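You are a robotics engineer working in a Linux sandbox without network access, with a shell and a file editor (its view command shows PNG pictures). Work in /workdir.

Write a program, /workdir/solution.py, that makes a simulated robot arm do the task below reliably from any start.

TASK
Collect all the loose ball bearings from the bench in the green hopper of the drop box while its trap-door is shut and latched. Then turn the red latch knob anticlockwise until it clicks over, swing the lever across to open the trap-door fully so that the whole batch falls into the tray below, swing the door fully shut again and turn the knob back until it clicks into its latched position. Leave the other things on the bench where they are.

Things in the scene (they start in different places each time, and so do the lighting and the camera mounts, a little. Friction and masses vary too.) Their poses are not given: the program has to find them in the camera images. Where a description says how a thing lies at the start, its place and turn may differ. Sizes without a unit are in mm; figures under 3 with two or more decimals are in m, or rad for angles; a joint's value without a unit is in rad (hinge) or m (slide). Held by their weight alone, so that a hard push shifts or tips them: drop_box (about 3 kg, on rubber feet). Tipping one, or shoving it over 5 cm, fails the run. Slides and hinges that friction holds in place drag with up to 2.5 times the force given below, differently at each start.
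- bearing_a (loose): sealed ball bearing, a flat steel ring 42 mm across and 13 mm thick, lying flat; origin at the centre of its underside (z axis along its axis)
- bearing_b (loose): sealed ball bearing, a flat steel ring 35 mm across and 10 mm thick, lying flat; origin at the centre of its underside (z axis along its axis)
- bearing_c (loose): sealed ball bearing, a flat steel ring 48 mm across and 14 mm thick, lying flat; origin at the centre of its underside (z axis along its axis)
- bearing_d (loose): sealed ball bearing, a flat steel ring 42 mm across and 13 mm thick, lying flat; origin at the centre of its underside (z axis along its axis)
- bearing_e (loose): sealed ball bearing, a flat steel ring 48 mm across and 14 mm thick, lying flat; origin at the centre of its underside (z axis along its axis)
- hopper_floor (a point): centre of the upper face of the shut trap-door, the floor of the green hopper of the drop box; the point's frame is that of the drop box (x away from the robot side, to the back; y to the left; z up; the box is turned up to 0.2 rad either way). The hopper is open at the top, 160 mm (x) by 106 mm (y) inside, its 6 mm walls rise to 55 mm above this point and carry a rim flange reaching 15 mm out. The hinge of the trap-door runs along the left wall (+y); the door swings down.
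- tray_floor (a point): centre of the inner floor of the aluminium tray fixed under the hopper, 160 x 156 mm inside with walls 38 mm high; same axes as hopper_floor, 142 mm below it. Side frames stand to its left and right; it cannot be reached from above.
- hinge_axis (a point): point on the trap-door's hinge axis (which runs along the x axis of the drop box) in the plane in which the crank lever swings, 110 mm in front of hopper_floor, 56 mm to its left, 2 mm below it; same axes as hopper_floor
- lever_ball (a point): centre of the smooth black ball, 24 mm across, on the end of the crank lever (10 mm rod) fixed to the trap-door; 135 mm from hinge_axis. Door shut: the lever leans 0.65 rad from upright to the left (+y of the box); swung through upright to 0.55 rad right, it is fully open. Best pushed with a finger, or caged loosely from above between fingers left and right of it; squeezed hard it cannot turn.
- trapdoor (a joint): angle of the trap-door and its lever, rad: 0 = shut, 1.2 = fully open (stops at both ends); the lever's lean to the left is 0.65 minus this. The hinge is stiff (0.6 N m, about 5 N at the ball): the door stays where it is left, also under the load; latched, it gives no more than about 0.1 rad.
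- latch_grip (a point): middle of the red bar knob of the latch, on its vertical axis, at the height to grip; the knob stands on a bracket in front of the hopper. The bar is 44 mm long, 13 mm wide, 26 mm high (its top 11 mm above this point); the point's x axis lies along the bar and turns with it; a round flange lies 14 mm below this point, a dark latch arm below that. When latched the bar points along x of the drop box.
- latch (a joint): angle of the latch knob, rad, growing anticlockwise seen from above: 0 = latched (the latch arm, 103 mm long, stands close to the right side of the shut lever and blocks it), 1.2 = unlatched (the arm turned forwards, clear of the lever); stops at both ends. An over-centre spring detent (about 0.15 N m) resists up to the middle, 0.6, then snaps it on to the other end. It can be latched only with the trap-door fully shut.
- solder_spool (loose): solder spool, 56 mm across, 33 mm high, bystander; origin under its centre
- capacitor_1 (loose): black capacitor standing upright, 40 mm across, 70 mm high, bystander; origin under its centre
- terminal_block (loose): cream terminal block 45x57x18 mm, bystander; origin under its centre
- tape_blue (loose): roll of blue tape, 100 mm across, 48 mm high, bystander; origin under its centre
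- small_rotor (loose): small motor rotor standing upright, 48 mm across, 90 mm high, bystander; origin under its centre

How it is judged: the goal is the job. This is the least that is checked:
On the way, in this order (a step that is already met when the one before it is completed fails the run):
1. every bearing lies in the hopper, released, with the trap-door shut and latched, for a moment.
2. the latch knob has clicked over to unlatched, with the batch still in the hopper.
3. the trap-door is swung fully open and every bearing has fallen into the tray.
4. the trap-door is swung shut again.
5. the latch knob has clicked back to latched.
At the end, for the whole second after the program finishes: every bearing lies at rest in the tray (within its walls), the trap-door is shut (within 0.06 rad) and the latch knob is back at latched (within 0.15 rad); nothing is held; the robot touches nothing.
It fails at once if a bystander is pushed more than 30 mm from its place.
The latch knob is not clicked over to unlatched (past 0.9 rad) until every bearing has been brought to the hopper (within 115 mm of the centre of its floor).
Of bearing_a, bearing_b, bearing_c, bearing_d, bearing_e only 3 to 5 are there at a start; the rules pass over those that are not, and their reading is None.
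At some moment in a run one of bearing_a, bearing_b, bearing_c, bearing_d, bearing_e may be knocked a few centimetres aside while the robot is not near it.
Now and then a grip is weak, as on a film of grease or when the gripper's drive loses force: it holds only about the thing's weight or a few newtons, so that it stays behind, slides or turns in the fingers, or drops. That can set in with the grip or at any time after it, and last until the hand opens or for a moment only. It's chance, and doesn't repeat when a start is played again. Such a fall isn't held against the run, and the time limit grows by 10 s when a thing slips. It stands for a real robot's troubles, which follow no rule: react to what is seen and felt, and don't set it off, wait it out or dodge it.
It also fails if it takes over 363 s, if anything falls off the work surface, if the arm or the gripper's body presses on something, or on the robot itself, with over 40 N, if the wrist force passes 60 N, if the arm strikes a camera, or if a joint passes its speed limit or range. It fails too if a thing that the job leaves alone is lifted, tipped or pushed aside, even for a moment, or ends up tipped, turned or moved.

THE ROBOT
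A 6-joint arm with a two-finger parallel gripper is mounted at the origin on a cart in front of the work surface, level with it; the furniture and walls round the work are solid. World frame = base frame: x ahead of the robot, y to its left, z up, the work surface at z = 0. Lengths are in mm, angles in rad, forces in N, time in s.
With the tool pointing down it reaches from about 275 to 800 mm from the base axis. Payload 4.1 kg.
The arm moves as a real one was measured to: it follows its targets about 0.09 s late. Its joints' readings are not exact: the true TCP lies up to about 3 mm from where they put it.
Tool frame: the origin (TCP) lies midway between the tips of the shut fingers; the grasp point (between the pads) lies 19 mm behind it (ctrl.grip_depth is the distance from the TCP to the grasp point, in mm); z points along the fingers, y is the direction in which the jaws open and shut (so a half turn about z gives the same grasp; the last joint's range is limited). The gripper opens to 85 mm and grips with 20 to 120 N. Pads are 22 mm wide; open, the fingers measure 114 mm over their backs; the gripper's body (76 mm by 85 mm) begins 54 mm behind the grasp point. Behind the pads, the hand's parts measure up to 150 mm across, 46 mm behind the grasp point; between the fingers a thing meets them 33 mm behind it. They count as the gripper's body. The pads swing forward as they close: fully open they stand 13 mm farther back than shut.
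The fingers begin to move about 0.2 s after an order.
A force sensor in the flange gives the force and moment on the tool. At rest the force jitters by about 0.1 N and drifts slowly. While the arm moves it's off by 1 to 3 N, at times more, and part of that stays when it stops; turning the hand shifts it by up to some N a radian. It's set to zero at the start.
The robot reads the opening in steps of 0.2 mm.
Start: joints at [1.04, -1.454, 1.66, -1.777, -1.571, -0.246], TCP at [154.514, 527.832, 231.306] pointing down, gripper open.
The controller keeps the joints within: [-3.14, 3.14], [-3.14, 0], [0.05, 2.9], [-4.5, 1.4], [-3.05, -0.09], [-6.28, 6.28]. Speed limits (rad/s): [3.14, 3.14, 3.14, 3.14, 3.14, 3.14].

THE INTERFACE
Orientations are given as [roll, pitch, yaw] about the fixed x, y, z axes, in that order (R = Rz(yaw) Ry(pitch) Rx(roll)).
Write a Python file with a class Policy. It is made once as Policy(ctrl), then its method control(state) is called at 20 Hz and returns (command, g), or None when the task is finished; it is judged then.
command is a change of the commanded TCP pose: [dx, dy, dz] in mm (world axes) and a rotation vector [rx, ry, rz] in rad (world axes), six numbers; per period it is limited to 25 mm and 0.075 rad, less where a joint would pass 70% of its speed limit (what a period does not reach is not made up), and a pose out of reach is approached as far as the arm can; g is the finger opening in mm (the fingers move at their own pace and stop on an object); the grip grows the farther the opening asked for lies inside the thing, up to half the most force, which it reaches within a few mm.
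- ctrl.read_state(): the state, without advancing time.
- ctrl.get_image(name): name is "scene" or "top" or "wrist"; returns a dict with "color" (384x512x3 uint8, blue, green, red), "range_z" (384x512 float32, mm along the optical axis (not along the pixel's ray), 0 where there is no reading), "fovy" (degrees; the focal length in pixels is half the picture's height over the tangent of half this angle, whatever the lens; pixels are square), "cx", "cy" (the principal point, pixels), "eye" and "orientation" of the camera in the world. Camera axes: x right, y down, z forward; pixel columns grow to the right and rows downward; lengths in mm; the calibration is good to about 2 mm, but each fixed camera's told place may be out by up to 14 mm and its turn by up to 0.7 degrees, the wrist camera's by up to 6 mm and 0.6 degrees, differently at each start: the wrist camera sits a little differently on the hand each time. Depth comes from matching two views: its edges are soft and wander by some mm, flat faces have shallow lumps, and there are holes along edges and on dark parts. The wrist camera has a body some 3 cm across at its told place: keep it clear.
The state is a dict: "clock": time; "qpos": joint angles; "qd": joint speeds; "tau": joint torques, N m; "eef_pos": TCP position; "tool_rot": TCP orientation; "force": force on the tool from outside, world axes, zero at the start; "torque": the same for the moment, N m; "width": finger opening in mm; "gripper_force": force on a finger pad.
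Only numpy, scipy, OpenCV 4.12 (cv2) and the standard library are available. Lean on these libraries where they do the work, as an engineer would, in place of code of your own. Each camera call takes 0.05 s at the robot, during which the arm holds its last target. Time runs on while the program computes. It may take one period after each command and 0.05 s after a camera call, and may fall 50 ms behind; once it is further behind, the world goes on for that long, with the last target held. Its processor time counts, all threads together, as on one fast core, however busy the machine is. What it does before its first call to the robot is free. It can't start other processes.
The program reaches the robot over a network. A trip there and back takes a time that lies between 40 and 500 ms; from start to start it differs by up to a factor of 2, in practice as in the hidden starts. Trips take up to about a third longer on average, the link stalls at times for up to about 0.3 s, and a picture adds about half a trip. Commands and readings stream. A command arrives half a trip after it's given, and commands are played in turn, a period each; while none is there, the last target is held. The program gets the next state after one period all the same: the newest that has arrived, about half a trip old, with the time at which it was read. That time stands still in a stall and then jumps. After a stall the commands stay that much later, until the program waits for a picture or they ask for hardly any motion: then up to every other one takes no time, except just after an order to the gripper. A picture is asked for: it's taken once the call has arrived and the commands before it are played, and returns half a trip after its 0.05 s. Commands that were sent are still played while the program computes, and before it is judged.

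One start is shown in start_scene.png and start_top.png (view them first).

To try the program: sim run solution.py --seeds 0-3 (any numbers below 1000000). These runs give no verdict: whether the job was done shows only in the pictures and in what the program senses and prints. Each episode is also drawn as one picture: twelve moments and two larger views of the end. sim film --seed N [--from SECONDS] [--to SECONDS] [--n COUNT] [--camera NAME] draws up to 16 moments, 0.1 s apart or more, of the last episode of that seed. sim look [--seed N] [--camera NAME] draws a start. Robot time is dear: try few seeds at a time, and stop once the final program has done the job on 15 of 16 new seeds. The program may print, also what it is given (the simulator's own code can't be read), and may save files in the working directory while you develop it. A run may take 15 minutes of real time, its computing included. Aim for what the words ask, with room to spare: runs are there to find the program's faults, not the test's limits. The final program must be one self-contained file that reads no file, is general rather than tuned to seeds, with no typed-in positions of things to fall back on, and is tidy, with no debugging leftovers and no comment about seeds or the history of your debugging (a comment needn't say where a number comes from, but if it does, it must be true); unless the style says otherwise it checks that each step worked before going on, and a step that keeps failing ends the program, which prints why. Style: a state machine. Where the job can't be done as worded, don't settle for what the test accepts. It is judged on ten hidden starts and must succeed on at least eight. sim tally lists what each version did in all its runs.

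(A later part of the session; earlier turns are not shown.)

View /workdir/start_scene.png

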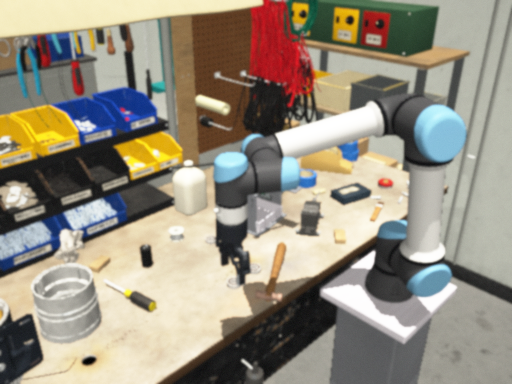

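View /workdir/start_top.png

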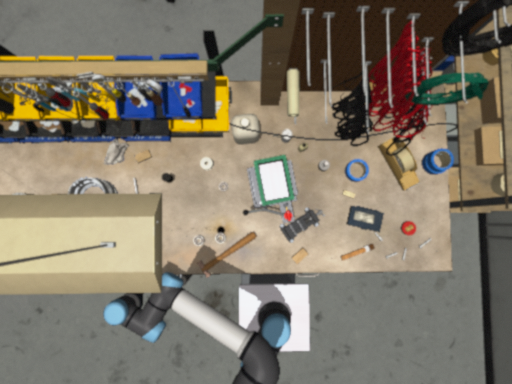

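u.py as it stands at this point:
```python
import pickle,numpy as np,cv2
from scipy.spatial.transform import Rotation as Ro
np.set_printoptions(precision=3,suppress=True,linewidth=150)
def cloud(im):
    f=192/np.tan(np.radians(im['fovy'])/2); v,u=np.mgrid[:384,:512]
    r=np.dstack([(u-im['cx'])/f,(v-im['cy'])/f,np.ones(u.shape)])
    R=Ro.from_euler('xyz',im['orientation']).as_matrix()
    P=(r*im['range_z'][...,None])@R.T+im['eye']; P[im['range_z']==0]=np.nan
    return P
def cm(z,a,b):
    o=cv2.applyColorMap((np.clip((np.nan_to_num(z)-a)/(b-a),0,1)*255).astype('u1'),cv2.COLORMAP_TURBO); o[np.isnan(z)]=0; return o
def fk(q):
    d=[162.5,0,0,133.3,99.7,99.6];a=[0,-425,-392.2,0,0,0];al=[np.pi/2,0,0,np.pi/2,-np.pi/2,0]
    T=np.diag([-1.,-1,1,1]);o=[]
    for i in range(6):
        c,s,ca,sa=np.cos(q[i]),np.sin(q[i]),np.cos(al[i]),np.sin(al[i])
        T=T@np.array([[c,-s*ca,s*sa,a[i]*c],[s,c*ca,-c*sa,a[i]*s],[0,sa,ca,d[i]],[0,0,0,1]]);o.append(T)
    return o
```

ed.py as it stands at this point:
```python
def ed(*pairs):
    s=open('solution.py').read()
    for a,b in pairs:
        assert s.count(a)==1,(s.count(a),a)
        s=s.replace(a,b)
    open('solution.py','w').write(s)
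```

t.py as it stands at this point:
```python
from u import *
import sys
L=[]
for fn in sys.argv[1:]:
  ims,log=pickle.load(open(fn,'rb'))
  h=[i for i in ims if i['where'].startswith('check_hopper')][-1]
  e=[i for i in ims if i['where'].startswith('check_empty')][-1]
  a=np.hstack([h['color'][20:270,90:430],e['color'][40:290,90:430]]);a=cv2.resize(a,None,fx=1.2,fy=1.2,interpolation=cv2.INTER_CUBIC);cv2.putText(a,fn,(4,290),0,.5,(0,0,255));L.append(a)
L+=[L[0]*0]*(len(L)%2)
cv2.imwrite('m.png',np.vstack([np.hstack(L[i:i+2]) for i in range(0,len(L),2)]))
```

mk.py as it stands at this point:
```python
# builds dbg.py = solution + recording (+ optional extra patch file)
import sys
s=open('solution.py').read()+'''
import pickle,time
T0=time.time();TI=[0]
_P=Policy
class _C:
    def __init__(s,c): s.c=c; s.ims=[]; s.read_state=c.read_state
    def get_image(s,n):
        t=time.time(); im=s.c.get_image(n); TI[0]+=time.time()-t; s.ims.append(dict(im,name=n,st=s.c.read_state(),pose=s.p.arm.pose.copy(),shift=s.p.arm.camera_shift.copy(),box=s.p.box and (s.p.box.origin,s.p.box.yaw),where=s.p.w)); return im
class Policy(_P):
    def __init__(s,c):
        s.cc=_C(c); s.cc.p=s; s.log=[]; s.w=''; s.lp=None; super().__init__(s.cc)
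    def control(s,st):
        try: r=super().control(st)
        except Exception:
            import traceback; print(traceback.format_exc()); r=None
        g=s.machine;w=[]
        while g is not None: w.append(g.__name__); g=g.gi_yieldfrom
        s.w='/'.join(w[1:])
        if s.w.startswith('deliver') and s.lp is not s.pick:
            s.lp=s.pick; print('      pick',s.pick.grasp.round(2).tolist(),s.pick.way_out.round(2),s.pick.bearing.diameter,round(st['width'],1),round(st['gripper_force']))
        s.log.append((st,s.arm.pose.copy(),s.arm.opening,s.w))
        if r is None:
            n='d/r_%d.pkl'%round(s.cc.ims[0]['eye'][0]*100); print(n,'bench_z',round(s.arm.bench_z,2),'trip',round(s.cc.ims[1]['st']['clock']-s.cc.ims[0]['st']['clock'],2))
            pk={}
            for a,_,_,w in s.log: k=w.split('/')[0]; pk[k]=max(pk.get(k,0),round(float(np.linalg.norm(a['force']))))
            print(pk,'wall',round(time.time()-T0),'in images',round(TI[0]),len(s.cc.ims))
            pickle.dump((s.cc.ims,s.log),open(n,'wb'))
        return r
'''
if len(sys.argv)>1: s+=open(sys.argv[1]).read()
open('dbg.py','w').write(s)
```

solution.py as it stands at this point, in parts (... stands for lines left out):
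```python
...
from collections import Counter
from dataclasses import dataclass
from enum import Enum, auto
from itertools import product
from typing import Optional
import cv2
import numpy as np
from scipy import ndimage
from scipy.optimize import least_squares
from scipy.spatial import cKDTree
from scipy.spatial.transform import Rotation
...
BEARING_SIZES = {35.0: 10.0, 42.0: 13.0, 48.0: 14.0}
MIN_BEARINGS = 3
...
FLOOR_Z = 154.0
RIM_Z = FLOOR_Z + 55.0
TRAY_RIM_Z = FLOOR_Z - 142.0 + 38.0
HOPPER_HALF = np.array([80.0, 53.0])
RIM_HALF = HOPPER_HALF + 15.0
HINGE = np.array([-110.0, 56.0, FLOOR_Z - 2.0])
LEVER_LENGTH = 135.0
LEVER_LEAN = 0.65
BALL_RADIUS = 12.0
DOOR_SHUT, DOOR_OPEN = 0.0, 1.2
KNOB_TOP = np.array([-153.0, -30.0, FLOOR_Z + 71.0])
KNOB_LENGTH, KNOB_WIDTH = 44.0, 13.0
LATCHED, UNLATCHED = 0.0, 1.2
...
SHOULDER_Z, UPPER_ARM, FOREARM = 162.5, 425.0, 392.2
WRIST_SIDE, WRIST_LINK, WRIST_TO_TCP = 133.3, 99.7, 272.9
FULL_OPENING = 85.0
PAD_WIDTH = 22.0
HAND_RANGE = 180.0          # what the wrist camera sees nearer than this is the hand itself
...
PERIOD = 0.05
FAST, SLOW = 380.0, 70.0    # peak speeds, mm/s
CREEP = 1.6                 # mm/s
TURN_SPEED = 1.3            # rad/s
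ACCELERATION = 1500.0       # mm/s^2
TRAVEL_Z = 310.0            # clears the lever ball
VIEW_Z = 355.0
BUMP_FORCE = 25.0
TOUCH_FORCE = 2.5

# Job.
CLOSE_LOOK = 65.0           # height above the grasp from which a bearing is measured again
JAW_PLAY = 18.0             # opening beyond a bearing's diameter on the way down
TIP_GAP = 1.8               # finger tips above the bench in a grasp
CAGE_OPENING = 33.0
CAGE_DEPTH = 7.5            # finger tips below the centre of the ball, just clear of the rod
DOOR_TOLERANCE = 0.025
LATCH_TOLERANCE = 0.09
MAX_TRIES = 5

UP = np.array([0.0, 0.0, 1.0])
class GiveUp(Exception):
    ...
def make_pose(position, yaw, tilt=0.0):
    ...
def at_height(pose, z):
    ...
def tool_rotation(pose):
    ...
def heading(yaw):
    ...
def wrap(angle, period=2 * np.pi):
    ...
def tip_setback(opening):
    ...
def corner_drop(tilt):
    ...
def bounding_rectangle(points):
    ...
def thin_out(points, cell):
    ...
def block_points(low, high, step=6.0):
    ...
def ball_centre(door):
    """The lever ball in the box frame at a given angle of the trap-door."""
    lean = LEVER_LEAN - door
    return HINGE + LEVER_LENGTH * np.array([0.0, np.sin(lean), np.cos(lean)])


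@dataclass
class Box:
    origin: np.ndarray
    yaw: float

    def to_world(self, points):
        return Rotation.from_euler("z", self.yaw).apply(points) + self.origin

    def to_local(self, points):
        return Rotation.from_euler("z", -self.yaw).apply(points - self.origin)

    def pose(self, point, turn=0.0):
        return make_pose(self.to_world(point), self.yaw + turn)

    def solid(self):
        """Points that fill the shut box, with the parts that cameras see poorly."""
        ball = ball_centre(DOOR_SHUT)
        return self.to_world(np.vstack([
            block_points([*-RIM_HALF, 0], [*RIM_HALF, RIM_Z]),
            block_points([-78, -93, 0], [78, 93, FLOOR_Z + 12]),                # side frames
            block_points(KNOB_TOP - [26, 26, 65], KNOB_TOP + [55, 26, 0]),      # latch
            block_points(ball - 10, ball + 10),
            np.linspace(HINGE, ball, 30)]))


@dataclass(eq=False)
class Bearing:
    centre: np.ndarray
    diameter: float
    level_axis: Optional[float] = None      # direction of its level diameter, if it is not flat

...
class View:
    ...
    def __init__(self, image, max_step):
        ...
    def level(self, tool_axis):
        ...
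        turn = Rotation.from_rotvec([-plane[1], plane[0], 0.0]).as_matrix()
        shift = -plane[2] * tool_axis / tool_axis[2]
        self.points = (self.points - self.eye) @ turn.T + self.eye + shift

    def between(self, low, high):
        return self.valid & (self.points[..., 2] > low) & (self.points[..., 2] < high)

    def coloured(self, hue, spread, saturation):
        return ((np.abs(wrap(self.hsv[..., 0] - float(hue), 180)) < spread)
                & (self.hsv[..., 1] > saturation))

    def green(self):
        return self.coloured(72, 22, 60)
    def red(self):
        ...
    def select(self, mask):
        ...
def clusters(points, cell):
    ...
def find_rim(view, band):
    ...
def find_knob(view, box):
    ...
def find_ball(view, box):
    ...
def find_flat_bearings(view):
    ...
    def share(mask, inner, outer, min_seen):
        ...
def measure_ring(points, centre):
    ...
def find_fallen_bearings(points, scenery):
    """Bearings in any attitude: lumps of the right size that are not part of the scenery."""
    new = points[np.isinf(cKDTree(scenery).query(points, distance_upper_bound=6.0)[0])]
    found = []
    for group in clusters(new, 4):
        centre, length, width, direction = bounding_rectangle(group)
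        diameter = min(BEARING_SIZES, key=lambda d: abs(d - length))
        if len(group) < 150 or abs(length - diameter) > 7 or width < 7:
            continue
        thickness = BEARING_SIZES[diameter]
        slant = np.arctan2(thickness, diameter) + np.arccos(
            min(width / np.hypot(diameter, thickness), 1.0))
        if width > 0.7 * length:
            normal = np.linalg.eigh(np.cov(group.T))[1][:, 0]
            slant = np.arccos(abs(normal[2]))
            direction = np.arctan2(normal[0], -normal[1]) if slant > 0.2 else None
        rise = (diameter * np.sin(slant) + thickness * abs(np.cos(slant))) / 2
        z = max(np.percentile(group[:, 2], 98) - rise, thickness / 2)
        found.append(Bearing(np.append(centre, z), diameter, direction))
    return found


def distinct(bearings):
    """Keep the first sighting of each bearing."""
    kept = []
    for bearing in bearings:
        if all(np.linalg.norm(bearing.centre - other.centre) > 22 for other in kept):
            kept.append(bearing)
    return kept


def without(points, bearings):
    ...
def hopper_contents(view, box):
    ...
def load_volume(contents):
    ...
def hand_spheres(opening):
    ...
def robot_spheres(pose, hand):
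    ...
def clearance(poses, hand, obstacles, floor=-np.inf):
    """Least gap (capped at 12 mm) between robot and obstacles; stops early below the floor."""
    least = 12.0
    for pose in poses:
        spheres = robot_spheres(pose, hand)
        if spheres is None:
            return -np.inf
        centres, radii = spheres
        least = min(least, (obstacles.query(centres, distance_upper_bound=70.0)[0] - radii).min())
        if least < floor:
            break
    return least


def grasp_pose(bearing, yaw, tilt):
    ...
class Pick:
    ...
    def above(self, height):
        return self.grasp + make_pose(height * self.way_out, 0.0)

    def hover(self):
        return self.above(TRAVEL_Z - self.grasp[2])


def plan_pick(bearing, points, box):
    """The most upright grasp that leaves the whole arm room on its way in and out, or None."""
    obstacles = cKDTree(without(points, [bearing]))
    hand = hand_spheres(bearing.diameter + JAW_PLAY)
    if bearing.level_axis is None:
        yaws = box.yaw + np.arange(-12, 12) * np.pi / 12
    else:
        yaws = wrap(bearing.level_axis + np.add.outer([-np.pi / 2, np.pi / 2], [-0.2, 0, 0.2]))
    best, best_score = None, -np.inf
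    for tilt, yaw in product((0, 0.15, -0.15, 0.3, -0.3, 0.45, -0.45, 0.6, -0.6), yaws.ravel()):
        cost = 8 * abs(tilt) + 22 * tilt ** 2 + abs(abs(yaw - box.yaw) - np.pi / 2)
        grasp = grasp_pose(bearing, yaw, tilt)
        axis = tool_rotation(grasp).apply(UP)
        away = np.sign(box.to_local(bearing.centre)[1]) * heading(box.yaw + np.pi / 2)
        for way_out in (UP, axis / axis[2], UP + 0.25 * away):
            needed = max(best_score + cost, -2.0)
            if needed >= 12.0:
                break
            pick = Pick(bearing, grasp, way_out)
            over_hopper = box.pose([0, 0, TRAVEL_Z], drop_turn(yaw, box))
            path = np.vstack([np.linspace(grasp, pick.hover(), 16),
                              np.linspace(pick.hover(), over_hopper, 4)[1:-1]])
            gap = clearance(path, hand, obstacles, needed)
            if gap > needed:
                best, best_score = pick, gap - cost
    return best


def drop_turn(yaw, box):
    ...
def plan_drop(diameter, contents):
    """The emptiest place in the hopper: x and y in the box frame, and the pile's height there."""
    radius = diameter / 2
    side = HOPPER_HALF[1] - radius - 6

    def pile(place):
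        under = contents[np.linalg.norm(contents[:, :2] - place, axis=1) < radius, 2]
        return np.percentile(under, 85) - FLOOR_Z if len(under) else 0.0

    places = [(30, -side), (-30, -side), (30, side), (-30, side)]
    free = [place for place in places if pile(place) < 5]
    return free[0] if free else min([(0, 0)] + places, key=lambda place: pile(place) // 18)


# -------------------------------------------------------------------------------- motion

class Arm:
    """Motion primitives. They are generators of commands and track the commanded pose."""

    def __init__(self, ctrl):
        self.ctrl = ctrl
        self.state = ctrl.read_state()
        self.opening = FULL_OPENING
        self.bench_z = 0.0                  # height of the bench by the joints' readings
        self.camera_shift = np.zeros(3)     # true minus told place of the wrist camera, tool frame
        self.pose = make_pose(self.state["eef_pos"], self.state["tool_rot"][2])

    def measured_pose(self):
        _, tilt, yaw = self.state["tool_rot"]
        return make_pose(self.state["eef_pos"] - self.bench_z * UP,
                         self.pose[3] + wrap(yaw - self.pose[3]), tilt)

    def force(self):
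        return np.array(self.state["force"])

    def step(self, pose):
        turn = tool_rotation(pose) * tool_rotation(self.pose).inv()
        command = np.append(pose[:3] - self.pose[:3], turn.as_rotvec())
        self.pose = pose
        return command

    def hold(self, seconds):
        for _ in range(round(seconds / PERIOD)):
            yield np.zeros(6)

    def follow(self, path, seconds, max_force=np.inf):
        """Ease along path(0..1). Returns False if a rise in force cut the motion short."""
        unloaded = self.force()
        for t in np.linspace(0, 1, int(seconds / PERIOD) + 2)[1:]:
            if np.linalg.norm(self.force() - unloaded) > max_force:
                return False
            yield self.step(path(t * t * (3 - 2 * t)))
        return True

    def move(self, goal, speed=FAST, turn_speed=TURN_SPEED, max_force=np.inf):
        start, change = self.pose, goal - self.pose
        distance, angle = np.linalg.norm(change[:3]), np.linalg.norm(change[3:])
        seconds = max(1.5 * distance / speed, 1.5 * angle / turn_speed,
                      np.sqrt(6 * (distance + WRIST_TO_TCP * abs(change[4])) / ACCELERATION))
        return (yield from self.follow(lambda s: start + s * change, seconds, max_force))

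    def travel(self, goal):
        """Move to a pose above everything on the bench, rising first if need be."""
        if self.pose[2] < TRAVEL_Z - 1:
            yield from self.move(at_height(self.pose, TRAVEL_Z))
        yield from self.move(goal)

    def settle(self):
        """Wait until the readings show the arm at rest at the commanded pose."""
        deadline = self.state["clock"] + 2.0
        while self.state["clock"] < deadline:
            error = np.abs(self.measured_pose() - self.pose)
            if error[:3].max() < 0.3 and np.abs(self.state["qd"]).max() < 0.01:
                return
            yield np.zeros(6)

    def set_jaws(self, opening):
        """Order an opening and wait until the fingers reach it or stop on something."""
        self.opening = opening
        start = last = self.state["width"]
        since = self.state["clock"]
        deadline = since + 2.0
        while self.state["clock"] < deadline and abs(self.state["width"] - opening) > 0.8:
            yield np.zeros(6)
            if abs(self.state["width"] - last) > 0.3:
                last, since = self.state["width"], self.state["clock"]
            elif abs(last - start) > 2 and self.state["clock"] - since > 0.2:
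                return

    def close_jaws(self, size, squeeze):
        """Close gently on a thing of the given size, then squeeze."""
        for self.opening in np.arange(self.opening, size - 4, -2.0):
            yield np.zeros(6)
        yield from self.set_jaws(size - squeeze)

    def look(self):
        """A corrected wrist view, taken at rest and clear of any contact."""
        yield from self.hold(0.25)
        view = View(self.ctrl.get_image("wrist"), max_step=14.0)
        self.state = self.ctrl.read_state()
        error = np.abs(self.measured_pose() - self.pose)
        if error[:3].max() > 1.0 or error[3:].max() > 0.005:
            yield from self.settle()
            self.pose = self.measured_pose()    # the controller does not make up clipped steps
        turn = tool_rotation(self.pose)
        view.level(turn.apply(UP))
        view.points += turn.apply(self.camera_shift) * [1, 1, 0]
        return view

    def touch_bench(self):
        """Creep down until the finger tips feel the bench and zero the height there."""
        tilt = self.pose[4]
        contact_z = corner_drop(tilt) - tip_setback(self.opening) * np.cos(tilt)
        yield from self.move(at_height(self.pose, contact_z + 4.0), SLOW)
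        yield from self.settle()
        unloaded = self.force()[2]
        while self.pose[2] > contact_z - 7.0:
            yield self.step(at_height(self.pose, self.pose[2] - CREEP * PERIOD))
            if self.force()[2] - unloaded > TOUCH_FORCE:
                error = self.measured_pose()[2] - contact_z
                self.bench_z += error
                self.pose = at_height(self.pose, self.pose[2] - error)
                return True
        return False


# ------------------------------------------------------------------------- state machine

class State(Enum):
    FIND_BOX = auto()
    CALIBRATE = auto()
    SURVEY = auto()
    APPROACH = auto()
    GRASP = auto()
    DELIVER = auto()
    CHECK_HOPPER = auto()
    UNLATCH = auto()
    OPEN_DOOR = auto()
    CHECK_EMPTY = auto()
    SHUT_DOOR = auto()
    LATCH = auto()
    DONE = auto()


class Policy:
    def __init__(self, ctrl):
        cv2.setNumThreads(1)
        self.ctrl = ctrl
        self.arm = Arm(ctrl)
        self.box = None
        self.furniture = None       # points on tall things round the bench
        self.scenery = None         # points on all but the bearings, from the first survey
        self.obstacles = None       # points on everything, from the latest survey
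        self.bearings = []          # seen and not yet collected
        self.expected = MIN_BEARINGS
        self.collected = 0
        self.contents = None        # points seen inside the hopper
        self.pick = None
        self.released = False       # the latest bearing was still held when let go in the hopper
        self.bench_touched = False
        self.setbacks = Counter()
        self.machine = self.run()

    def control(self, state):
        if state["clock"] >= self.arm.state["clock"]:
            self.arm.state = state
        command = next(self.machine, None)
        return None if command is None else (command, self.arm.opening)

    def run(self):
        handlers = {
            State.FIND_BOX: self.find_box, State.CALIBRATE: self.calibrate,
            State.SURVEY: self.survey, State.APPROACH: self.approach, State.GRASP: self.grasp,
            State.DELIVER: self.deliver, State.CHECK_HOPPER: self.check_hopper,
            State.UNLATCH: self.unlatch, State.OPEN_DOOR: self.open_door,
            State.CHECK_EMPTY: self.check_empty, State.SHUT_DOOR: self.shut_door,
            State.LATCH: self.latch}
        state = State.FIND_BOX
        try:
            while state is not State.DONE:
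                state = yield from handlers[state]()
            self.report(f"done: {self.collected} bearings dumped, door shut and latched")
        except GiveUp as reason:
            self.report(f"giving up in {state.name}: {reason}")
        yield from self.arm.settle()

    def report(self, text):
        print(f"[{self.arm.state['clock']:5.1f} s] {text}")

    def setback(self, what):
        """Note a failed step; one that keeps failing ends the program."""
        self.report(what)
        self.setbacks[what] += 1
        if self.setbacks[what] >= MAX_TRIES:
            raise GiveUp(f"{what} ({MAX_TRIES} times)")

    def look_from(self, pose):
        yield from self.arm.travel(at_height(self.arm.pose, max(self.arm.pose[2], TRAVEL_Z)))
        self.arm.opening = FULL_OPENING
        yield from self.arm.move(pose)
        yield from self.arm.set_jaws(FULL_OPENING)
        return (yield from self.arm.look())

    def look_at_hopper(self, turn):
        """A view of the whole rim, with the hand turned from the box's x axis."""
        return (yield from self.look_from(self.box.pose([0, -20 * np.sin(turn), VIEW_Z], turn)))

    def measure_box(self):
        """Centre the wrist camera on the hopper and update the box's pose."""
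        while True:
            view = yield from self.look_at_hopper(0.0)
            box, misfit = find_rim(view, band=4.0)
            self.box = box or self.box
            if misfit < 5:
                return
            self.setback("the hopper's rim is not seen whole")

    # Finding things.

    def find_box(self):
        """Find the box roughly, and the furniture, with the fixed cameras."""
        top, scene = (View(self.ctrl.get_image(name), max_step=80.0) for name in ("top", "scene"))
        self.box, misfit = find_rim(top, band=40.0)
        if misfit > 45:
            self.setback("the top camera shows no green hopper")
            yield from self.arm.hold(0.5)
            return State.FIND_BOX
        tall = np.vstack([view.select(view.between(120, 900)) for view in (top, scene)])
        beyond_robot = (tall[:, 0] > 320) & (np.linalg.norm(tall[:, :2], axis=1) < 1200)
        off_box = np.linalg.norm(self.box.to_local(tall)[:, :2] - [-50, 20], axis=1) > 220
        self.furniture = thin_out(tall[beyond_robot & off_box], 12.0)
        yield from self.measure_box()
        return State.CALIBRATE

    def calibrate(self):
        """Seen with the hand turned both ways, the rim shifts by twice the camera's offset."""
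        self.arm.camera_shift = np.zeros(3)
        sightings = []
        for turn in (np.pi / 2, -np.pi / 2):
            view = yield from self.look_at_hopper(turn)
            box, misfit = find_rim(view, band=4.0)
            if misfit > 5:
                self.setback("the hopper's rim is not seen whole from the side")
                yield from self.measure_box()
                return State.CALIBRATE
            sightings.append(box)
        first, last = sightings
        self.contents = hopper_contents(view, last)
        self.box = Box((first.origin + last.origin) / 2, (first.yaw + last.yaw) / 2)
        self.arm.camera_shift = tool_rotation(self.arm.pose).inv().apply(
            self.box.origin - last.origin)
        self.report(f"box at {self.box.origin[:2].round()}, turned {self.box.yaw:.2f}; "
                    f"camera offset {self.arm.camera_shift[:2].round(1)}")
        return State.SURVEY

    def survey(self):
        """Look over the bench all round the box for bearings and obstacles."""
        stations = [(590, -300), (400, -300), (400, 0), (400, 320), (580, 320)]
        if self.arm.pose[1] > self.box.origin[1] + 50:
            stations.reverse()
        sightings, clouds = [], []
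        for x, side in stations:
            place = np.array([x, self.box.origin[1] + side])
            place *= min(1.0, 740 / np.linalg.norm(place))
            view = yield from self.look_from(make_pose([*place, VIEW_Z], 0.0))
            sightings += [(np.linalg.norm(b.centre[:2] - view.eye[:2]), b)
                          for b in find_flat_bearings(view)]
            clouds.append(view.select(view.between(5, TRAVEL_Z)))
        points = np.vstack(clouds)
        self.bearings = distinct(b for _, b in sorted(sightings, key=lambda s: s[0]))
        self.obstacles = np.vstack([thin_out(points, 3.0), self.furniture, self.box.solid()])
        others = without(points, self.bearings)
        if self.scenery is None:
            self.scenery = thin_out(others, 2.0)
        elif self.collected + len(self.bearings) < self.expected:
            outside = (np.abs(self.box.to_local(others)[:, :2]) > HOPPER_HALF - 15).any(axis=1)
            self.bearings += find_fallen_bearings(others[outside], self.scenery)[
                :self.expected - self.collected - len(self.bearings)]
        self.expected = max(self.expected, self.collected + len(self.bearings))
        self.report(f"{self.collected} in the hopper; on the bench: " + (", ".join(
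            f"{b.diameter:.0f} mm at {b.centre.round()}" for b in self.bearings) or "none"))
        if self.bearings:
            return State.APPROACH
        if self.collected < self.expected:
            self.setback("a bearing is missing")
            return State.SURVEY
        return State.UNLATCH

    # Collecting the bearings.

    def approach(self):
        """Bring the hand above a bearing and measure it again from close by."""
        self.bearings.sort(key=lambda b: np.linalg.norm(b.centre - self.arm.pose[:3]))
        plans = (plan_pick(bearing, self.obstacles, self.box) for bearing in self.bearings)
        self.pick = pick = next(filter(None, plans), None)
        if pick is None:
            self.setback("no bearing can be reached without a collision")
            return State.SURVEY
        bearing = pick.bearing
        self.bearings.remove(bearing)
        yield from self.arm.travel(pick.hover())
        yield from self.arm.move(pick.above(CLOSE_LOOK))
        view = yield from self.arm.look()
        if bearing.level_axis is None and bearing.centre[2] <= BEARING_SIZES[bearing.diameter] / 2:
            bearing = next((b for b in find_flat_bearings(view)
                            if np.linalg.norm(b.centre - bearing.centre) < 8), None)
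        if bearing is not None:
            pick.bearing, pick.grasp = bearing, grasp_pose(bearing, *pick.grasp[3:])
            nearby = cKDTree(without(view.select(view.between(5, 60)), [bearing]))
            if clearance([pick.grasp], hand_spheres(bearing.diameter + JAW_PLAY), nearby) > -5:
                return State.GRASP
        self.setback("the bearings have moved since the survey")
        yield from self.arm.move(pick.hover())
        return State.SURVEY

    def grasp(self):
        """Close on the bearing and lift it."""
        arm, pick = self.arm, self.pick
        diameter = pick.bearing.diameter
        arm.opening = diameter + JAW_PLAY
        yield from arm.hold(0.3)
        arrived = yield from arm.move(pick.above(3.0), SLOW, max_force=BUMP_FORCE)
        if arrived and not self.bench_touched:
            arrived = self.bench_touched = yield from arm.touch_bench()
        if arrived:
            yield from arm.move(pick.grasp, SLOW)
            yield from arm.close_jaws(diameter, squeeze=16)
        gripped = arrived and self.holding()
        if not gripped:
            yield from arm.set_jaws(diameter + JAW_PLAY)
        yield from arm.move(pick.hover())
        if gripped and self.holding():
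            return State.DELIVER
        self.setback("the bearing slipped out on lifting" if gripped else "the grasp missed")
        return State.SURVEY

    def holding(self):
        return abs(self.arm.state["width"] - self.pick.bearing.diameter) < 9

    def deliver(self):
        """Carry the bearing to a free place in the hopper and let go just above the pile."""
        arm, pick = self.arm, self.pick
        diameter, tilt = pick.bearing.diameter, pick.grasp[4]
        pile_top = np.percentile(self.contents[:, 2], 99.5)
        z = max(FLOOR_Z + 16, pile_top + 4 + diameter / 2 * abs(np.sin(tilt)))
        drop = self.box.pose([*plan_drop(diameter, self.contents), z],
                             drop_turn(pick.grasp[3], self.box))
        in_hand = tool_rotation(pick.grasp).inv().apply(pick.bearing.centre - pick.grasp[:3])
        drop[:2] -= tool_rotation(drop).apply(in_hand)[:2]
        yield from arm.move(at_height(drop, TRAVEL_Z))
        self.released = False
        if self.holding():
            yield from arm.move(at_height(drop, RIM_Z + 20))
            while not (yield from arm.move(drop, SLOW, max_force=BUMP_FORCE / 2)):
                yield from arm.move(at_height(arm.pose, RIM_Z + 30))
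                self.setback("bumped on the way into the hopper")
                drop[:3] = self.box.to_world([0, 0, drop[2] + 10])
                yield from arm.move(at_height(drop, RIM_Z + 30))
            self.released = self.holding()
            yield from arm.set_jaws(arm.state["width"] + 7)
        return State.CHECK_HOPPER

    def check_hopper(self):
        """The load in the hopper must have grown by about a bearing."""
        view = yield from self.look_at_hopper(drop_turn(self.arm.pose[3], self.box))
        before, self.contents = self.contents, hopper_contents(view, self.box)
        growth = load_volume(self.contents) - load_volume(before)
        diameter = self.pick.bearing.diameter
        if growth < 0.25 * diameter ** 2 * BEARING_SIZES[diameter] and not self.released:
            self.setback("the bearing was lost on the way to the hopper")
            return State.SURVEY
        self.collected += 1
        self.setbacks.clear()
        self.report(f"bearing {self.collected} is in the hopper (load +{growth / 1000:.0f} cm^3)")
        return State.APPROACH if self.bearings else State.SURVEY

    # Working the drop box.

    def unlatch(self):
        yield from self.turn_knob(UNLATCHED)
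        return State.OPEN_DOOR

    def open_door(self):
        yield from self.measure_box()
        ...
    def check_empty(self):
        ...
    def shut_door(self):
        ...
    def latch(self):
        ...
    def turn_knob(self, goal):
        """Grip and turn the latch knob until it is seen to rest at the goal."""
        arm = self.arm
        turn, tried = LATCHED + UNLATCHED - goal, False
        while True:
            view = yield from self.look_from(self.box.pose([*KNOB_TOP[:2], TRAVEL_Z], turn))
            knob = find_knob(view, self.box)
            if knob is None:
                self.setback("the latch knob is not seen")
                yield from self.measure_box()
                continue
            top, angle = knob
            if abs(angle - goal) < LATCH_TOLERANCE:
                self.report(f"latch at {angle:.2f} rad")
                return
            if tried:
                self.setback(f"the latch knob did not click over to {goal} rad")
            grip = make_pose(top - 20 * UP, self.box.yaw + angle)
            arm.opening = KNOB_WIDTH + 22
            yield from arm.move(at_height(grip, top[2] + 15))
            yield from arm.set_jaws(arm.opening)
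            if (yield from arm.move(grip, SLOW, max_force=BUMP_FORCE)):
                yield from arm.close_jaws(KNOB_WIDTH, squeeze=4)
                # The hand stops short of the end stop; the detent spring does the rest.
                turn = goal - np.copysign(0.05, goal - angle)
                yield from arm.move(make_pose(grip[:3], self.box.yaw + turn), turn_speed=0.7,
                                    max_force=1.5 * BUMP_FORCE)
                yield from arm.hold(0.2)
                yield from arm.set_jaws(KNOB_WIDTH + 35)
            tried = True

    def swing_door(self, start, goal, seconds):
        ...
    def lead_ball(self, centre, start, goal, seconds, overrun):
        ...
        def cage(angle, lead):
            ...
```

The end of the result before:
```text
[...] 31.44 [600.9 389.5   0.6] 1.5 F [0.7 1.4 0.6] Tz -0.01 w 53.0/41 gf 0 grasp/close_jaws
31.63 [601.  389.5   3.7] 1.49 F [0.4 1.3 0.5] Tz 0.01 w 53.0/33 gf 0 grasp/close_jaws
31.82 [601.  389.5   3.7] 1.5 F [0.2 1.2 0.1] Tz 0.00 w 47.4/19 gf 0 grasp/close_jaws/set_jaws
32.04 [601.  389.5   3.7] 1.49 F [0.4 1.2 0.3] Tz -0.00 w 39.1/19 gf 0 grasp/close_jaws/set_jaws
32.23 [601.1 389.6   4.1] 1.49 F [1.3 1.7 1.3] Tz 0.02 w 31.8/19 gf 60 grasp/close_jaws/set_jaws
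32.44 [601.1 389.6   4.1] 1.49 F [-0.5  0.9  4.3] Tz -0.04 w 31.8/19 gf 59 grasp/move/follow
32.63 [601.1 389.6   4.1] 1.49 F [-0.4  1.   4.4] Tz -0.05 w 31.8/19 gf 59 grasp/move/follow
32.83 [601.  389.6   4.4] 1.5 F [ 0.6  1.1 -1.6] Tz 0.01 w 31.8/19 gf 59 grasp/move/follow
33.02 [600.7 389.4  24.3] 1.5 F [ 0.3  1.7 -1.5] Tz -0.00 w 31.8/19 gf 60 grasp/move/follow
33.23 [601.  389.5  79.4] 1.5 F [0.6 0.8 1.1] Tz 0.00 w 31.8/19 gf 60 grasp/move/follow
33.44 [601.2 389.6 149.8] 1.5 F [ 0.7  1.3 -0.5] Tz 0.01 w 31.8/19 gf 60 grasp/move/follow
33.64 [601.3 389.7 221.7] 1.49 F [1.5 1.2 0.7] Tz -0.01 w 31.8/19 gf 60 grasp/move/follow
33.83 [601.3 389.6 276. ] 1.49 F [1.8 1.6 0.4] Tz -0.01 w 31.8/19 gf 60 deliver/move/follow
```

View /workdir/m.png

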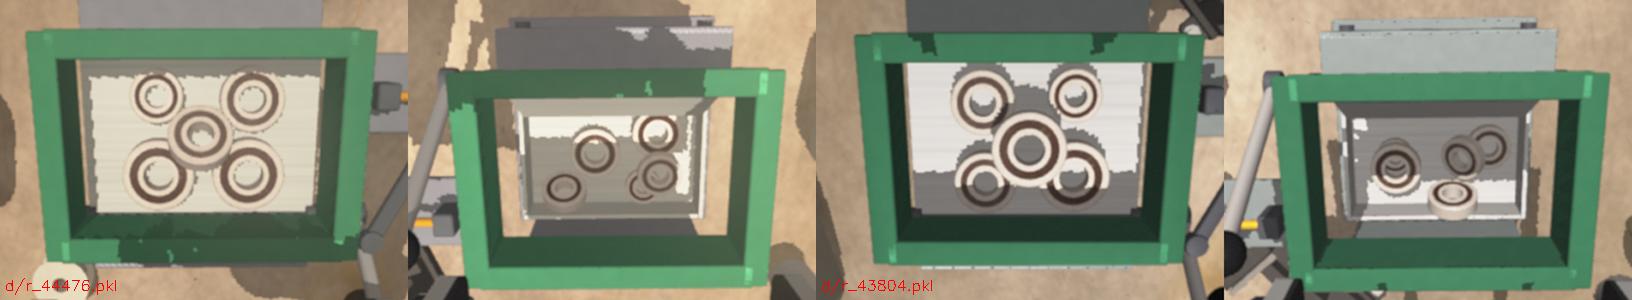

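```bash
cd /workdir; cat > t.py <<'E'
from u import *
from solution import *
import sys
def view(i):
    i=dict(i,range_z=i['range_z'].astype('f4'))
    v=View(i,14);R=tool_rotation(i['pose']);v.level(R.apply(UP));v.points+=R.apply(i['shift'])*[1,1,0];return v
if __name__=='__main__':
 L=[]
 for fn in sys.argv[1:]:
  ims,log=pickle.load(open(fn,'rb'))
  h=[i for i in ims if i['where'].startswith('check_hopper')][-1]
  e=[i for i in ims if i['where'].startswith('check_empty')][-1]
  v=view(e);P=Box(*e['box']).to_local(v.points[v.valid]);P=P[(abs(P[:,0])<74)&(abs(P[:,1])<100)&(P[:,2]<120)]
  S=np.full((300,300,3),255,'u1');S[(299-P[:,2]*2.4).astype(int).clip(0,299),(60-P[:,1]*2.4).astype(int).clip(0,299)]=cm(P[:,:1],-80,80)[:,0]
  cv2.polylines(S,[np.array([(0,270),(247,270),(247,179)])],False,(0,0,0))
  a=np.hstack([cv2.resize(h['color'][20:270,130:380],(300,300)),cv2.resize(e['color'][105:255,160:360],(400,300),interpolation=cv2.INTER_CUBIC),S]);cv2.putText(a,fn,(4,290),0,.5,(0,0,255));L.append(a)
 L+=[L[0]*0]*(len(L)%2)
 cv2.imwrite('m.png',np.vstack([np.hstack(L[i:i+2]) for i in range(0,len(L),2)]))
E
python3 t.py d/r_44476.pkl d/r_43804.pkl
```

View /workdir/m.png

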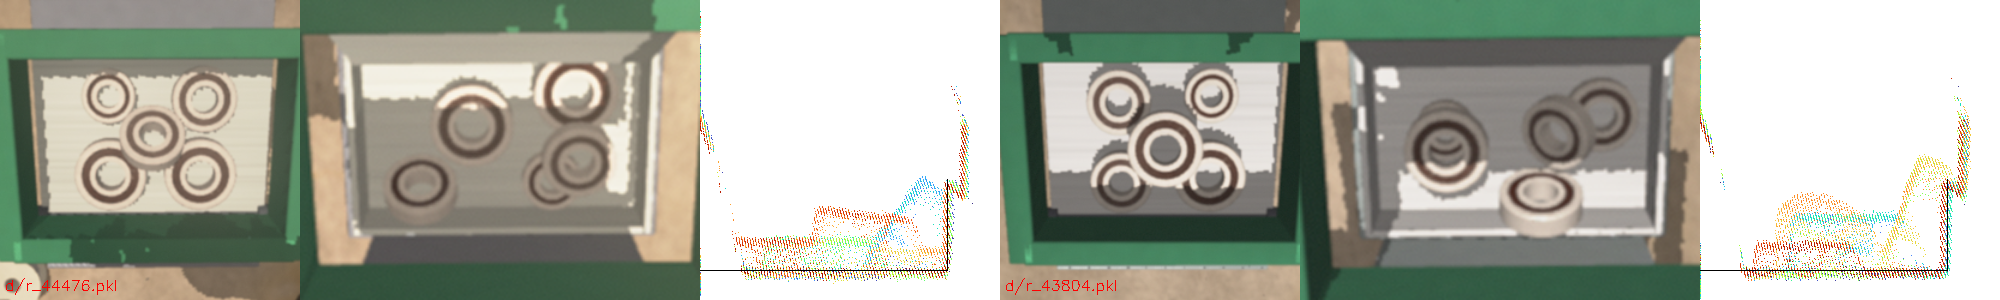

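```bash
cd /workdir; python3 - <<'E'
from ed import ed
s=open('solution.py').read()
a=s.index('    def approach(self)'); b=s.index('    def deliver(self)')
c=s.index('    def check_hopper(self)'); d=s.index('    # Working the drop box.')
ed((s[a:b],'''    def approach(self):
        """Bring the hand above a bearing and measure it again from close by."""
        self.bearings.sort(key=lambda b: np.linalg.norm(b.centre - self.arm.pose[:3]))
        plans = (plan_pick(bearing, self.obstacles, self.box, play)
                 for play, bearing in product(JAW_PLAYS, self.bearings))
        self.pick = pick = next(filter(None, plans), None)
        if pick is None:
            self.setback("no bearing can be reached without a collision")
            return State.SURVEY
        planned = pick.bearing
        self.bearings.remove(planned)
        self.obstacles = without(self.obstacles, [planned])
        yield from self.arm.travel(pick.hover())
        yield from self.arm.move(pick.above(CLOSE_LOOK))
        view = yield from self.arm.look()
        nearby = view.select(view.between(5, planned.centre[2] + 50))
        seen = find_flat_bearings(view) if planned.flat else [planned]
        seen = distinct(self.bearings + seen)[len(self.bearings):]
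        bearing = min(seen, key=planned.distance, default=None)
        if bearing is not None and planned.distance(bearing) < 6:
            pick.bearing, pick.grasp = bearing, grasp_pose(bearing, *pick.grasp[3:])
            others = cKDTree(without(nearby, [bearing]))
            if clearance([pick.grasp], hand_spheres(pick.opening()), others) > MIN_GAP - 3:
                return State.GRASP
        yield from self.arm.move(pick.hover())
        self.setback("a bearing has moved since the survey")
        if bearing is None:
            return State.SURVEY
        self.bearings.append(bearing)
        self.obstacles = np.vstack([self.obstacles, thin_out(nearby, 3.0)])
        return State.APPROACH

    def grasp(self):
        """Close on the bearing and lift it."""
        arm, pick = self.arm, self.pick
        arm.opening = pick.opening()
        yield from arm.hold(0.3)
        arrived = yield from arm.move(pick.above(3.0), SLOW, max_force=BUMP_FORCE)
        if arrived and not self.bench_touched:
            arrived = self.bench_touched = yield from arm.touch_bench()
        if arrived:
            yield from arm.move(pick.grasp, SLOW)
            yield from arm.close_jaws(pick.bearing.diameter, GRIP_OPENING)
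        gripped = arrived and self.holding()
        if not gripped:
            yield from arm.set_jaws(pick.opening())
        yield from arm.move(pick.hover())
        if gripped and self.holding():
            return State.DELIVER
        self.setback("the bearing slipped out on lifting" if gripped else "the grasp missed")
        return State.SURVEY

    def holding(self):
        return self.arm.state["width"] > GRIP_OPENING + 5

'''),
(s[c:d],'''    def check_hopper(self):
        """See what the hopper holds; a bearing that slipped early counts if the load has grown."""
        if self.released:       # otherwise keep the last viewpoint, to compare like with like
            self.contents_turn = drop_turn(self.arm.pose[3], self.box)
        view = yield from self.look_at_hopper(self.contents_turn)
        before, self.contents = self.contents, hopper_contents(view, self.box)
        growth = load_volume(self.contents) - load_volume(before)
        diameter = self.pick.bearing.diameter
        if growth < (0.0 if self.released else 0.2 * diameter ** 2 * BEARING_SIZES[diameter]):
            self.setback("the bearing was lost on the way to the hopper")
            return State.SURVEY
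        self.collected += 1
        self.setbacks.clear()
        self.report(f"bearing {self.collected} is in the hopper (load +{growth / 1000:.0f} cm^3)")
        return State.APPROACH if self.bearings else State.SURVEY

'''),
('''JAW_PLAY = 18.0             # opening beyond a bearing's diameter on the way down
''','''JAW_PLAYS = (18.0, 9.0)     # opening beyond a bearing's diameter on the way down: usual, cramped
GRIP_OPENING = 20.0         # opening asked for to grip a bearing
MAX_TILT = 0.75
MIN_GAP, AMPLE_GAP = -2.0, 12.0     # round the robot's spheres, which include a margin
'''),
('''    def close_jaws(self, size, squeeze):
        """Close gently on a thing of the given size, then squeeze."""
        for self.opening in np.arange(self.opening, size - 4, -2.0):
            yield np.zeros(6)
        yield from self.set_jaws(size - squeeze)''','''    def close_jaws(self, size, opening):
        """Close gently on a thing of the given size, then squeeze by asking for less."""
        while self.opening > size - 2:
            self.opening -= 2.0
            yield np.zeros(6)
        yield from self.set_jaws(opening)'''),
('KNOB_WIDTH, squeeze=4','KNOB_WIDTH, KNOB_WIDTH - 4'),
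('''    level_axis: Optional[float] = None      # direction of its level diameter, if it is not flat
''','''    flat: bool = True                       # seen as a ring lying on the bench
    level_axis: Optional[float] = None      # direction of its level diameter, if it slants

    def distance(self, other):
        return np.linalg.norm(self.centre - other.centre)
'''),
('diameter, direction))','diameter, flat=False, level_axis=direction))'),
('np.linalg.norm(bearing.centre - other.centre) > 22','bearing.distance(other) > 22'),
('''gained

''','''gained
    play: float

    def opening(self):
        return self.bearing.diameter + self.play

'''),
('def plan_pick(bearing, points, box):','def plan_pick(bearing, points, box, play):'),
('cKDTree(without(points, [bearing]))\n    hand = hand_spheres(bearing.diameter + JAW_PLAY)','cKDTree(np.vstack([without(points, [bearing]), box.solid()]))\n    hand = hand_spheres(bearing.diameter + play)'),
(', self.furniture, self.box.solid()])',', self.furniture])'),
('''    for tilt, yaw in product((0, 0.15, -0.15, 0.3, -0.3, 0.45, -0.45, 0.6, -0.6), yaws.ravel()):''','''    for tilt, yaw in product(sorted(np.linspace(MAX_TILT, -MAX_TILT, 11), key=abs), yaws.ravel()):'''),
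('cost, -2.0)','cost, MIN_GAP)'),('needed >= 12.0','needed >= AMPLE_GAP'),('least = 12.0','least = AMPLE_GAP'),
('Least gap (capped at 12 mm) between robot and obstacles;','Least gap between robot and obstacles, up to AMPLE_GAP;'),
('Pick(bearing, grasp, way_out)','Pick(bearing, grasp, way_out, play)'),
('''            sightings += [(np''','''            # A bearing knocked aside between two views must not be counted twice.
            sightings = [(d, b) for d, b in sightings if not view.shows_bare_bench(b.centre)]
            sightings += [(np'''),
('''    def coloured(''','''    def shows_bare_bench(self, place):
        near = self.between(-5, 20) & (np.abs(self.points - place).max(axis=2) < 15)
        return near.sum() > 150 and np.mean(self.points[near, 2] < 4) > 0.75

    def coloured('''),
('''        self.pick = None
''','''        self.contents_turn = None   # the hand's turn when they were seen
        self.pick = None
'''),
('''        self.contents = hopper_contents(view, last)
''','''        self.contents, self.contents_turn = hopper_contents(view, last), turn
'''),
)
s=open('mk.py').read()
s=s.replace("dict(im,name=n,","dict(im,range_z=im['range_z'].astype('f2'),name=n,").replace("pickle.dump((s.cc.ims,s.log),open(n,'wb'))","pickle.dump((s.cc.ims[-58:],s.log),open(n,'wb')); pickle.dump(s.cc.ims[:-58],open(n+'0','wb'))")
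open('mk.py','w').write(s)
E
cat > a3.py <<'E'
from t import *
from multiprocessing import Pool
import time
ims,log=pickle.load(open('d/r_44476.pkl','rb'))
S=[i for i in ims if i['where'].startswith('survey')][-5:];box=Box(*S[0]['box'])
pts=thin_out(np.vstack([(v:=view(i)).select(v.between(5,310)) for i in S]),3)
tall=np.vstack([(v:=View(i,80)).select(v.between(120,900)) for i in ims[:2]])
f=thin_out(tall[(tall[:,0]>320)&(np.linalg.norm(tall[:, :2], axis=1) < 1200)&(np.linalg.norm(box.to_local(tall)[:, :2] - [-50, 20], axis=1) > 220)],12)
print(f[(f[:,0]<680)&(f[:,2]<750)&(abs(f[:,1])<600)].round()[:20])
P=np.vstack([pts,f]);sol=np.vstack([pts,box.solid()]);low=cKDTree(sol[sol[:,2]<100,:2])
def go(p):
    if low.query(p)[0]<21: return '#',0
    t=time.process_time()
    for k,pl in enumerate(JAW_PLAYS):
        r=plan_pick(Bearing(np.r_[p,6.5],42.),P,box,pl)
        if r: return ('012345','abcdef')[k][round(abs(r.grasp[4])/.15)],time.process_time()-t
    return 'X',time.process_time()-t
xs=range(720,270,-25);ys=range(550,-380,-25)
r=Pool(4).map(go,[(x,y) for x in xs for y in ys],4)
for k,x in enumerate(xs): print(x,' '.join(a for a,_ in r[k*len(ys):(k+1)*len(ys)]))
print(max(b for _,b in r))
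E
OMP_NUM_THREADS=1 python3 a3.py
```

```text
[]
720 2 2 1 1 2 1 1 1 1 1 # # # # 1 X X X X # # # # # 2 0 0 0 0 0 2 # # # 3 # # #
695 2 1 1 1 1 1 1 1 0 1 # # # # 2 # # # # # # # # # 2 0 0 0 0 1 # # # # X # # X
670 1 1 X X 2 1 0 0 0 1 1 1 # 1 # # # # # # # # # # 2 1 0 0 0 0 2 # # 1 0 # # #
645 1 X # # # 1 1 1 1 1 1 1 1 1 2 # # # # # # # # # 3 1 0 0 0 0 0 1 1 0 0 # # #
620 3 4 # # # 2 1 1 1 1 1 1 1 2 2 # # # # # # # # # # 1 0 0 0 0 0 0 0 0 2 1 # #
595 1 2 # # 3 0 1 1 1 1 1 1 2 2 3 # # # # # # # # # # 2 1 0 0 0 0 0 0 0 0 # # #
570 1 1 1 1 1 1 1 2 2 2 2 2 2 2 4 # # # # # # # # # # 2 1 0 0 0 0 0 0 0 0 # # #
545 0 0 0 0 0 1 1 2 2 2 2 2 3 3 3 # # # # # # # # # # 2 1 0 0 0 0 0 0 0 0 0 0 0
520 0 0 0 0 0 1 1 2 3 2 2 2 2 2 3 # # # # # # # # # # 1 0 0 # 1 # 1 0 0 0 0 # #
495 0 0 0 0 0 1 2 2 2 2 1 1 1 2 2 3 # # # # # # X X 1 0 1 # # # # # 2 0 0 0 # #
470 0 0 0 0 0 1 2 2 2 1 1 0 1 1 2 2 2 2 3 4 4 4 X 5 X 1 # # # # # # 3 1 0 1 # #
445 0 0 0 0 0 1 1 1 1 1 0 0 1 1 2 2 2 2 2 2 3 4 4 X # # # # # # # # 2 1 0 # # #
420 0 0 0 0 0 0 1 1 0 0 0 0 0 1 1 1 1 1 1 1 2 3 4 # # # # # # # # # 1 0 0 # # #
395 0 0 0 0 0 0 0 0 0 0 0 0 0 0 0 0 0 # # # 1 2 2 # # # # # # # # 0 0 0 0 0 0 #
370 0 0 0 0 0 0 0 0 0 0 0 0 0 0 0 1 # # # # 0 1 1 2 # # # # 3 1 0 0 0 0 0 0 0 0
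345 0 0 0 0 0 0 0 0 0 0 0 0 0 0 # # # # # 1 0 0 0 1 # # # 1 1 1 0 0 0 0 0 0 0 0
320 0 0 0 0 0 0 0 0 0 0 0 0 1 # # # # # 0 0 0 0 0 0 0 # 1 # # 0 0 0 0 0 0 0 0 #
295 0 0 0 0 0 0 0 0 0 0 1 1 # # # # 0 0 0 0 0 1 1 1 0 # # # # # 0 0 0 0 # # # #
1.5532021750000027
```

```bash
cd /workdir; python3 - <<'E'
from ed import ed
ed(('''        arm.opening = pick.opening()
        yield from arm.hold(0.3)
''',''),
('''        yield from self.arm.travel(pick.hover())
''','''        self.arm.opening = pick.opening()
        yield from self.arm.travel(pick.hover())
'''))
E
cat > drop.py <<'E'
_Q=Policy
class Policy(_Q):
    n=0;todo=None;last=None
    def control(s,st):
        r=super().control(st)
        if r is None: return r
        if s.todo is None and s.cc.ims:
            s.todo=[[150,45,100],[125,30,85],[190,110,70]][round(s.cc.ims[0]['eye'][0]*100)%3]
        if s.todo and s.w.startswith('deliver') and s.last is not s.pick and np.linalg.norm(s.arm.pose[:2]-s.box.origin[:2])<s.todo[0]+70:
            print('   FORCED DROP',s.todo.pop(0),s.box.to_local(s.arm.pose[:3]).round(),round(st['clock'],1)); s.n=7; s.last=s.pick
        if s.n: s.n-=1; return r[0],s.pick.bearing.diameter+5
        return r
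E
python3 mk.py drop.py; cp dbg.py droptest.py; rm d/p1*; time sim run droptest.py --seeds 5-7
```

```text
seed 5: ran (195.35 s, 10.68 s of it while the program computed)
  peaks (forces smoothed over 0.04 s; joint_speed as a share of its limit): {'wrist_N': 40.3, 'joint_speed': 0.53}
  printed:
    [ 12.1 s] box at [612.  88.], turned -0.08; camera offset [-2.5 -1.5]
    [ 23.1 s] 0 in the hopper; on the bench: 42 mm at [524. 467.   6.], 35 mm at [603. 362.   5.], 42 mm at [ 622. -266.    6.], 48 mm at [418. 354.   7.], 42 mm at [457. 277.   6.]
          pick [602.29, 362.87, 4.01, -0.34, 0.3] [0. 0. 1.] 35.0 31.5 59
       FORCED DROP 150 [-19. 212. 310.] 33.6
    [ 36.6 s] the bearing was lost on the way to the hopper
    [ 47.6 s] 0 in the hopper; on the bench: 42 mm at [523. 468.   6.], 42 mm at [ 622. -265.    6.], 48 mm at [417. 354.   7.], 42 mm at [457. 277.   6.], 35 mm at [647. 192.  18.]
    [ 51.8 s] a bearing has moved since the survey
          pick [528.98, 464.78, 0.55, -2.44, -0.15] [0. 0. 1.] 48.0 45.6 61
       FORCED DROP 45 [-19. 111. 310.] 61.7
    [ 67.6 s] bearing 1 is in the hopper (load +17 cm^3)
          pick [456.19, 274.08, 1.49, -1.91, -0.15] [0.05 0.14 1.  ] 42.0 39.3 60
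       FORCED DROP 100 [-106.  119.  310.] 75.3
    [ 81.0 s] the bearing was lost on the way to the hopper
    [ 92.1 s] 1 in the hopper; on the bench: 42 mm at [ 622. -266.    6.], 48 mm at [430. 328.   7.], 35 mm at [647. 191.  18.]
          pick [429.86, 326.08, -1.13, -1.91, 0.0] [0. 0. 1.] 48.0 45.6 61
    [106.9 s] bearing 2 is in the hopper (load +15 cm^3)
          pick [622.53, -267.25, -0.18, -1.65, 0.0] [0. 0. 1.] 42.0 39.4 60
    [120.8 s] bearing 3 is in the hopper (load +12 cm^3)
    [120.8 s] no bearing can be reached without a collision
    [131.9 s] 3 in the hopper; on the bench: 35 mm at [645. 193.  18.]
          pick [644.24, 188.03, 8.8, 1.42, 0.6] [0. 0. 1.] 35.0 32.0 59
    [145.8 s] bearing 4 is in the hopper (load +24 cm^3)
    [156.4 s] 4 in the hopper; on the bench: none
    [156.4 s] a bearing is missing
    [165.7 s] 4 in the hopper; on the bench: none
    [165.7 s] a bearing is missing
    [174.9 s] 4 in the hopper; on the bench: none
    [174.9 s] a bearing is missing
    [184.1 s] 4 in the hopper; on the bench: none
    [184.1 s] a bearing is missing
    [193.5 s] 4 in the hopper; on the bench: none
    [193.5 s] a bearing is missing
    [193.5 s] giving up in SURVEY: a bearing is missing (5 times)
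    d/r_42552.pkl bench_z 1.02 trip 0.47
    {'find_box': 4, 'calibrate': 6, 'survey': 8, 'approach': 7, 'grasp': 14, 'deliver': 43, 'check_hopper': 18, '': 3} wall 525 in images 119 63
seed 6: ran (153.31 s, 8.47 s of it while the program computed)
  peaks (forces smoothed over 0.04 s; joint_speed as a share of its limit): {'wrist_N': 7.41, 'joint_speed': 0.57}
  printed:
    [ 11.6 s] box at [582.  72.], turned -0.04; camera offset [ 1.2 -2. ]
    [ 22.4 s] 0 in the hopper; on the bench: 48 mm at [515. 432.   7.], 42 mm at [504. 342.   6.], 48 mm at [617. 299.   7.]
          pick [515.15, 428.75, 0.55, -1.61, -0.15] [0. 0. 1.] 48.0 45.6 61
       FORCED DROP 125 [-31. 183. 310.] 34.0
    [ 40.1 s] the bearing was lost on the way to the hopper
    [ 50.8 s] 0 in the hopper; on the bench: 42 mm at [504. 342.   6.], 48 mm at [616. 300.   7.]
          pick [506.39, 341.6, 3.16, -2.92, 0.3] [0. 0. 1.] 42.0 39.1 60
       FORCED DROP 30 [-14.  86. 310.] 61.3
    [ 66.9 s] bearing 1 is in the hopper (load +11 cm^3)
          pick [614.47, 296.7, 0.55, -1.87, -0.15] [0. 0. 1.] 48.0 45.6 61
       FORCED DROP 85 [ 26. 151. 310.] 74.3
    [ 79.9 s] the bearing was lost on the way to the hopper
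    [ 90.5 s] 1 in the hopper; on the bench: 48 mm at [604. 263.   7.]
          pick [602.9, 261.64, 2.25, 1.27, 0.3] [0. 0. 1.] 48.0 45.6 55
    [104.3 s] bearing 2 is in the hopper (load +28 cm^3)
    [115.0 s] 2 in the hopper; on the bench: none
    [115.0 s] a bearing is missing
    [124.0 s] 2 in the hopper; on the bench: none
    [124.0 s] a bearing is missing
    [133.1 s] 2 in the hopper; on the bench: none
    [133.1 s] a bearing is missing
    [142.2 s] 2 in the hopper; on the bench: none
    [142.2 s] a bearing is missing
    [151.5 s] 2 in the hopper; on the bench: none
    [151.5 s] a bearing is missing
    [151.5 s] giving up in SURVEY: a bearing is missing (5 times)
    d/r_42976.pkl bench_z 1.25 trip 0.43
    {'find_box': 4, 'calibrate': 7, 'survey': 9, 'approach': 8, 'grasp': 17, 'deliver': 8, 'check_hopper': 8, '': 4} wall 390 in images 92 53
seed 7: ran (216.73 s, 5.71 s of it while the program computed)
  peaks (forces smoothed over 0.04 s; joint_speed as a share of its limit): {'wrist_N': 20.35, 'joint_speed': 0.57}
  printed:
    [ 12.2 s] box at [583. 133.], turned -0.09; camera offset [0.8 2.2]
    [ 23.4 s] 0 in the hopper; on the bench: 42 mm at [475. 407.   6.], 48 mm at [567. 425.   7.], 48 mm at [389. 244.   7.], 42 mm at [ 611. -324.    6.]
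          pick [563.11, 425.66, 2.25, 2.79, -0.3] [0. 0. 1.] 48.0 46.9 19
       FORCED DROP 125 [-21. 186. 310.] 36.8
    [ 45.7 s] the bearing was lost on the way to the hopper
    [ 56.8 s] 0 in the hopper; on the bench: 42 mm at [476. 407.   6.], 48 mm at [351. 224.   7.], 42 mm at [ 611. -324.    6.], 48 mm at [625. 285.   7.]
          pick [477.45, 406.55, 1.49, 0.17, -0.15] [0. 0. 1.] 42.0 39.3 60
       FORCED DROP 30 [-31.  84. 310.] 65.1
    [ 73.6 s] bearing 1 is in the hopper (load +11 cm^3)
          pick [622.83, 282.53, 2.25, 0.96, 0.3] [0. 0. 1.] 48.0 45.4 61
       FORCED DROP 85 [ 26. 152. 310.] 82.8
    [ 91.5 s] the bearing was lost on the way to the hopper
    [102.8 s] 1 in the hopper; on the bench: 48 mm at [352. 224.   7.], 42 mm at [ 611. -323.    6.], 48 mm at [624. 258.   7.]
          pick [620.61, 251.12, 3.95, 1.22, 0.45] [0. 0. 1.] 48.0 45.4 61
    [116.5 s] bearing 2 is in the hopper (load +30 cm^3)
          pick [351.4, 223.59, -1.13, -2.45, 0.0] [0. 0. 1.] 48.0 45.6 61
    [132.9 s] bearing 3 is in the hopper (load +29 cm^3)
          pick [608.38, -327.13, -0.18, -1.66, 0.0] [0. 0. 1.] 42.0 39.4 60
    [147.6 s] bearing 4 is in the hopper (load +20 cm^3)
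    [158.8 s] 4 in the hopper; on the bench: none
    [170.3 s] latch at 1.18 rad
    [188.0 s] trap-door at 1.199 rad
    [190.7 s] the batch has fallen into the tray
    [203.8 s] trap-door at -0.003 rad
    [215.1 s] latch at -0.02 rad
    [215.1 s] done: 4 bearings dumped, door shut and latched
    d/r_44407.pkl bench_z 1.07 trip 0.57
    {'find_box': 4, 'calibrate': 5, 'survey': 6, 'approach': 5, 'grasp': 26, 'deliver': 6, 'check_hopper': 5, 'unlatch': 16, 'open_door': 16, 'check_empty': 3, 'shut_door': 19, 'latch': 13, '': 2} wall 561 in images 101 47
seed 5 drawn, picture: /workdir/pics/film_10_5.png
seed 6 drawn, picture: /workdir/pics/film_10_6.png
seed 7 drawn, picture: /workdir/pics/film_10_7.png
3 run

real	9m49.736s
user	0m0.071s
sys	0m0.013s
```

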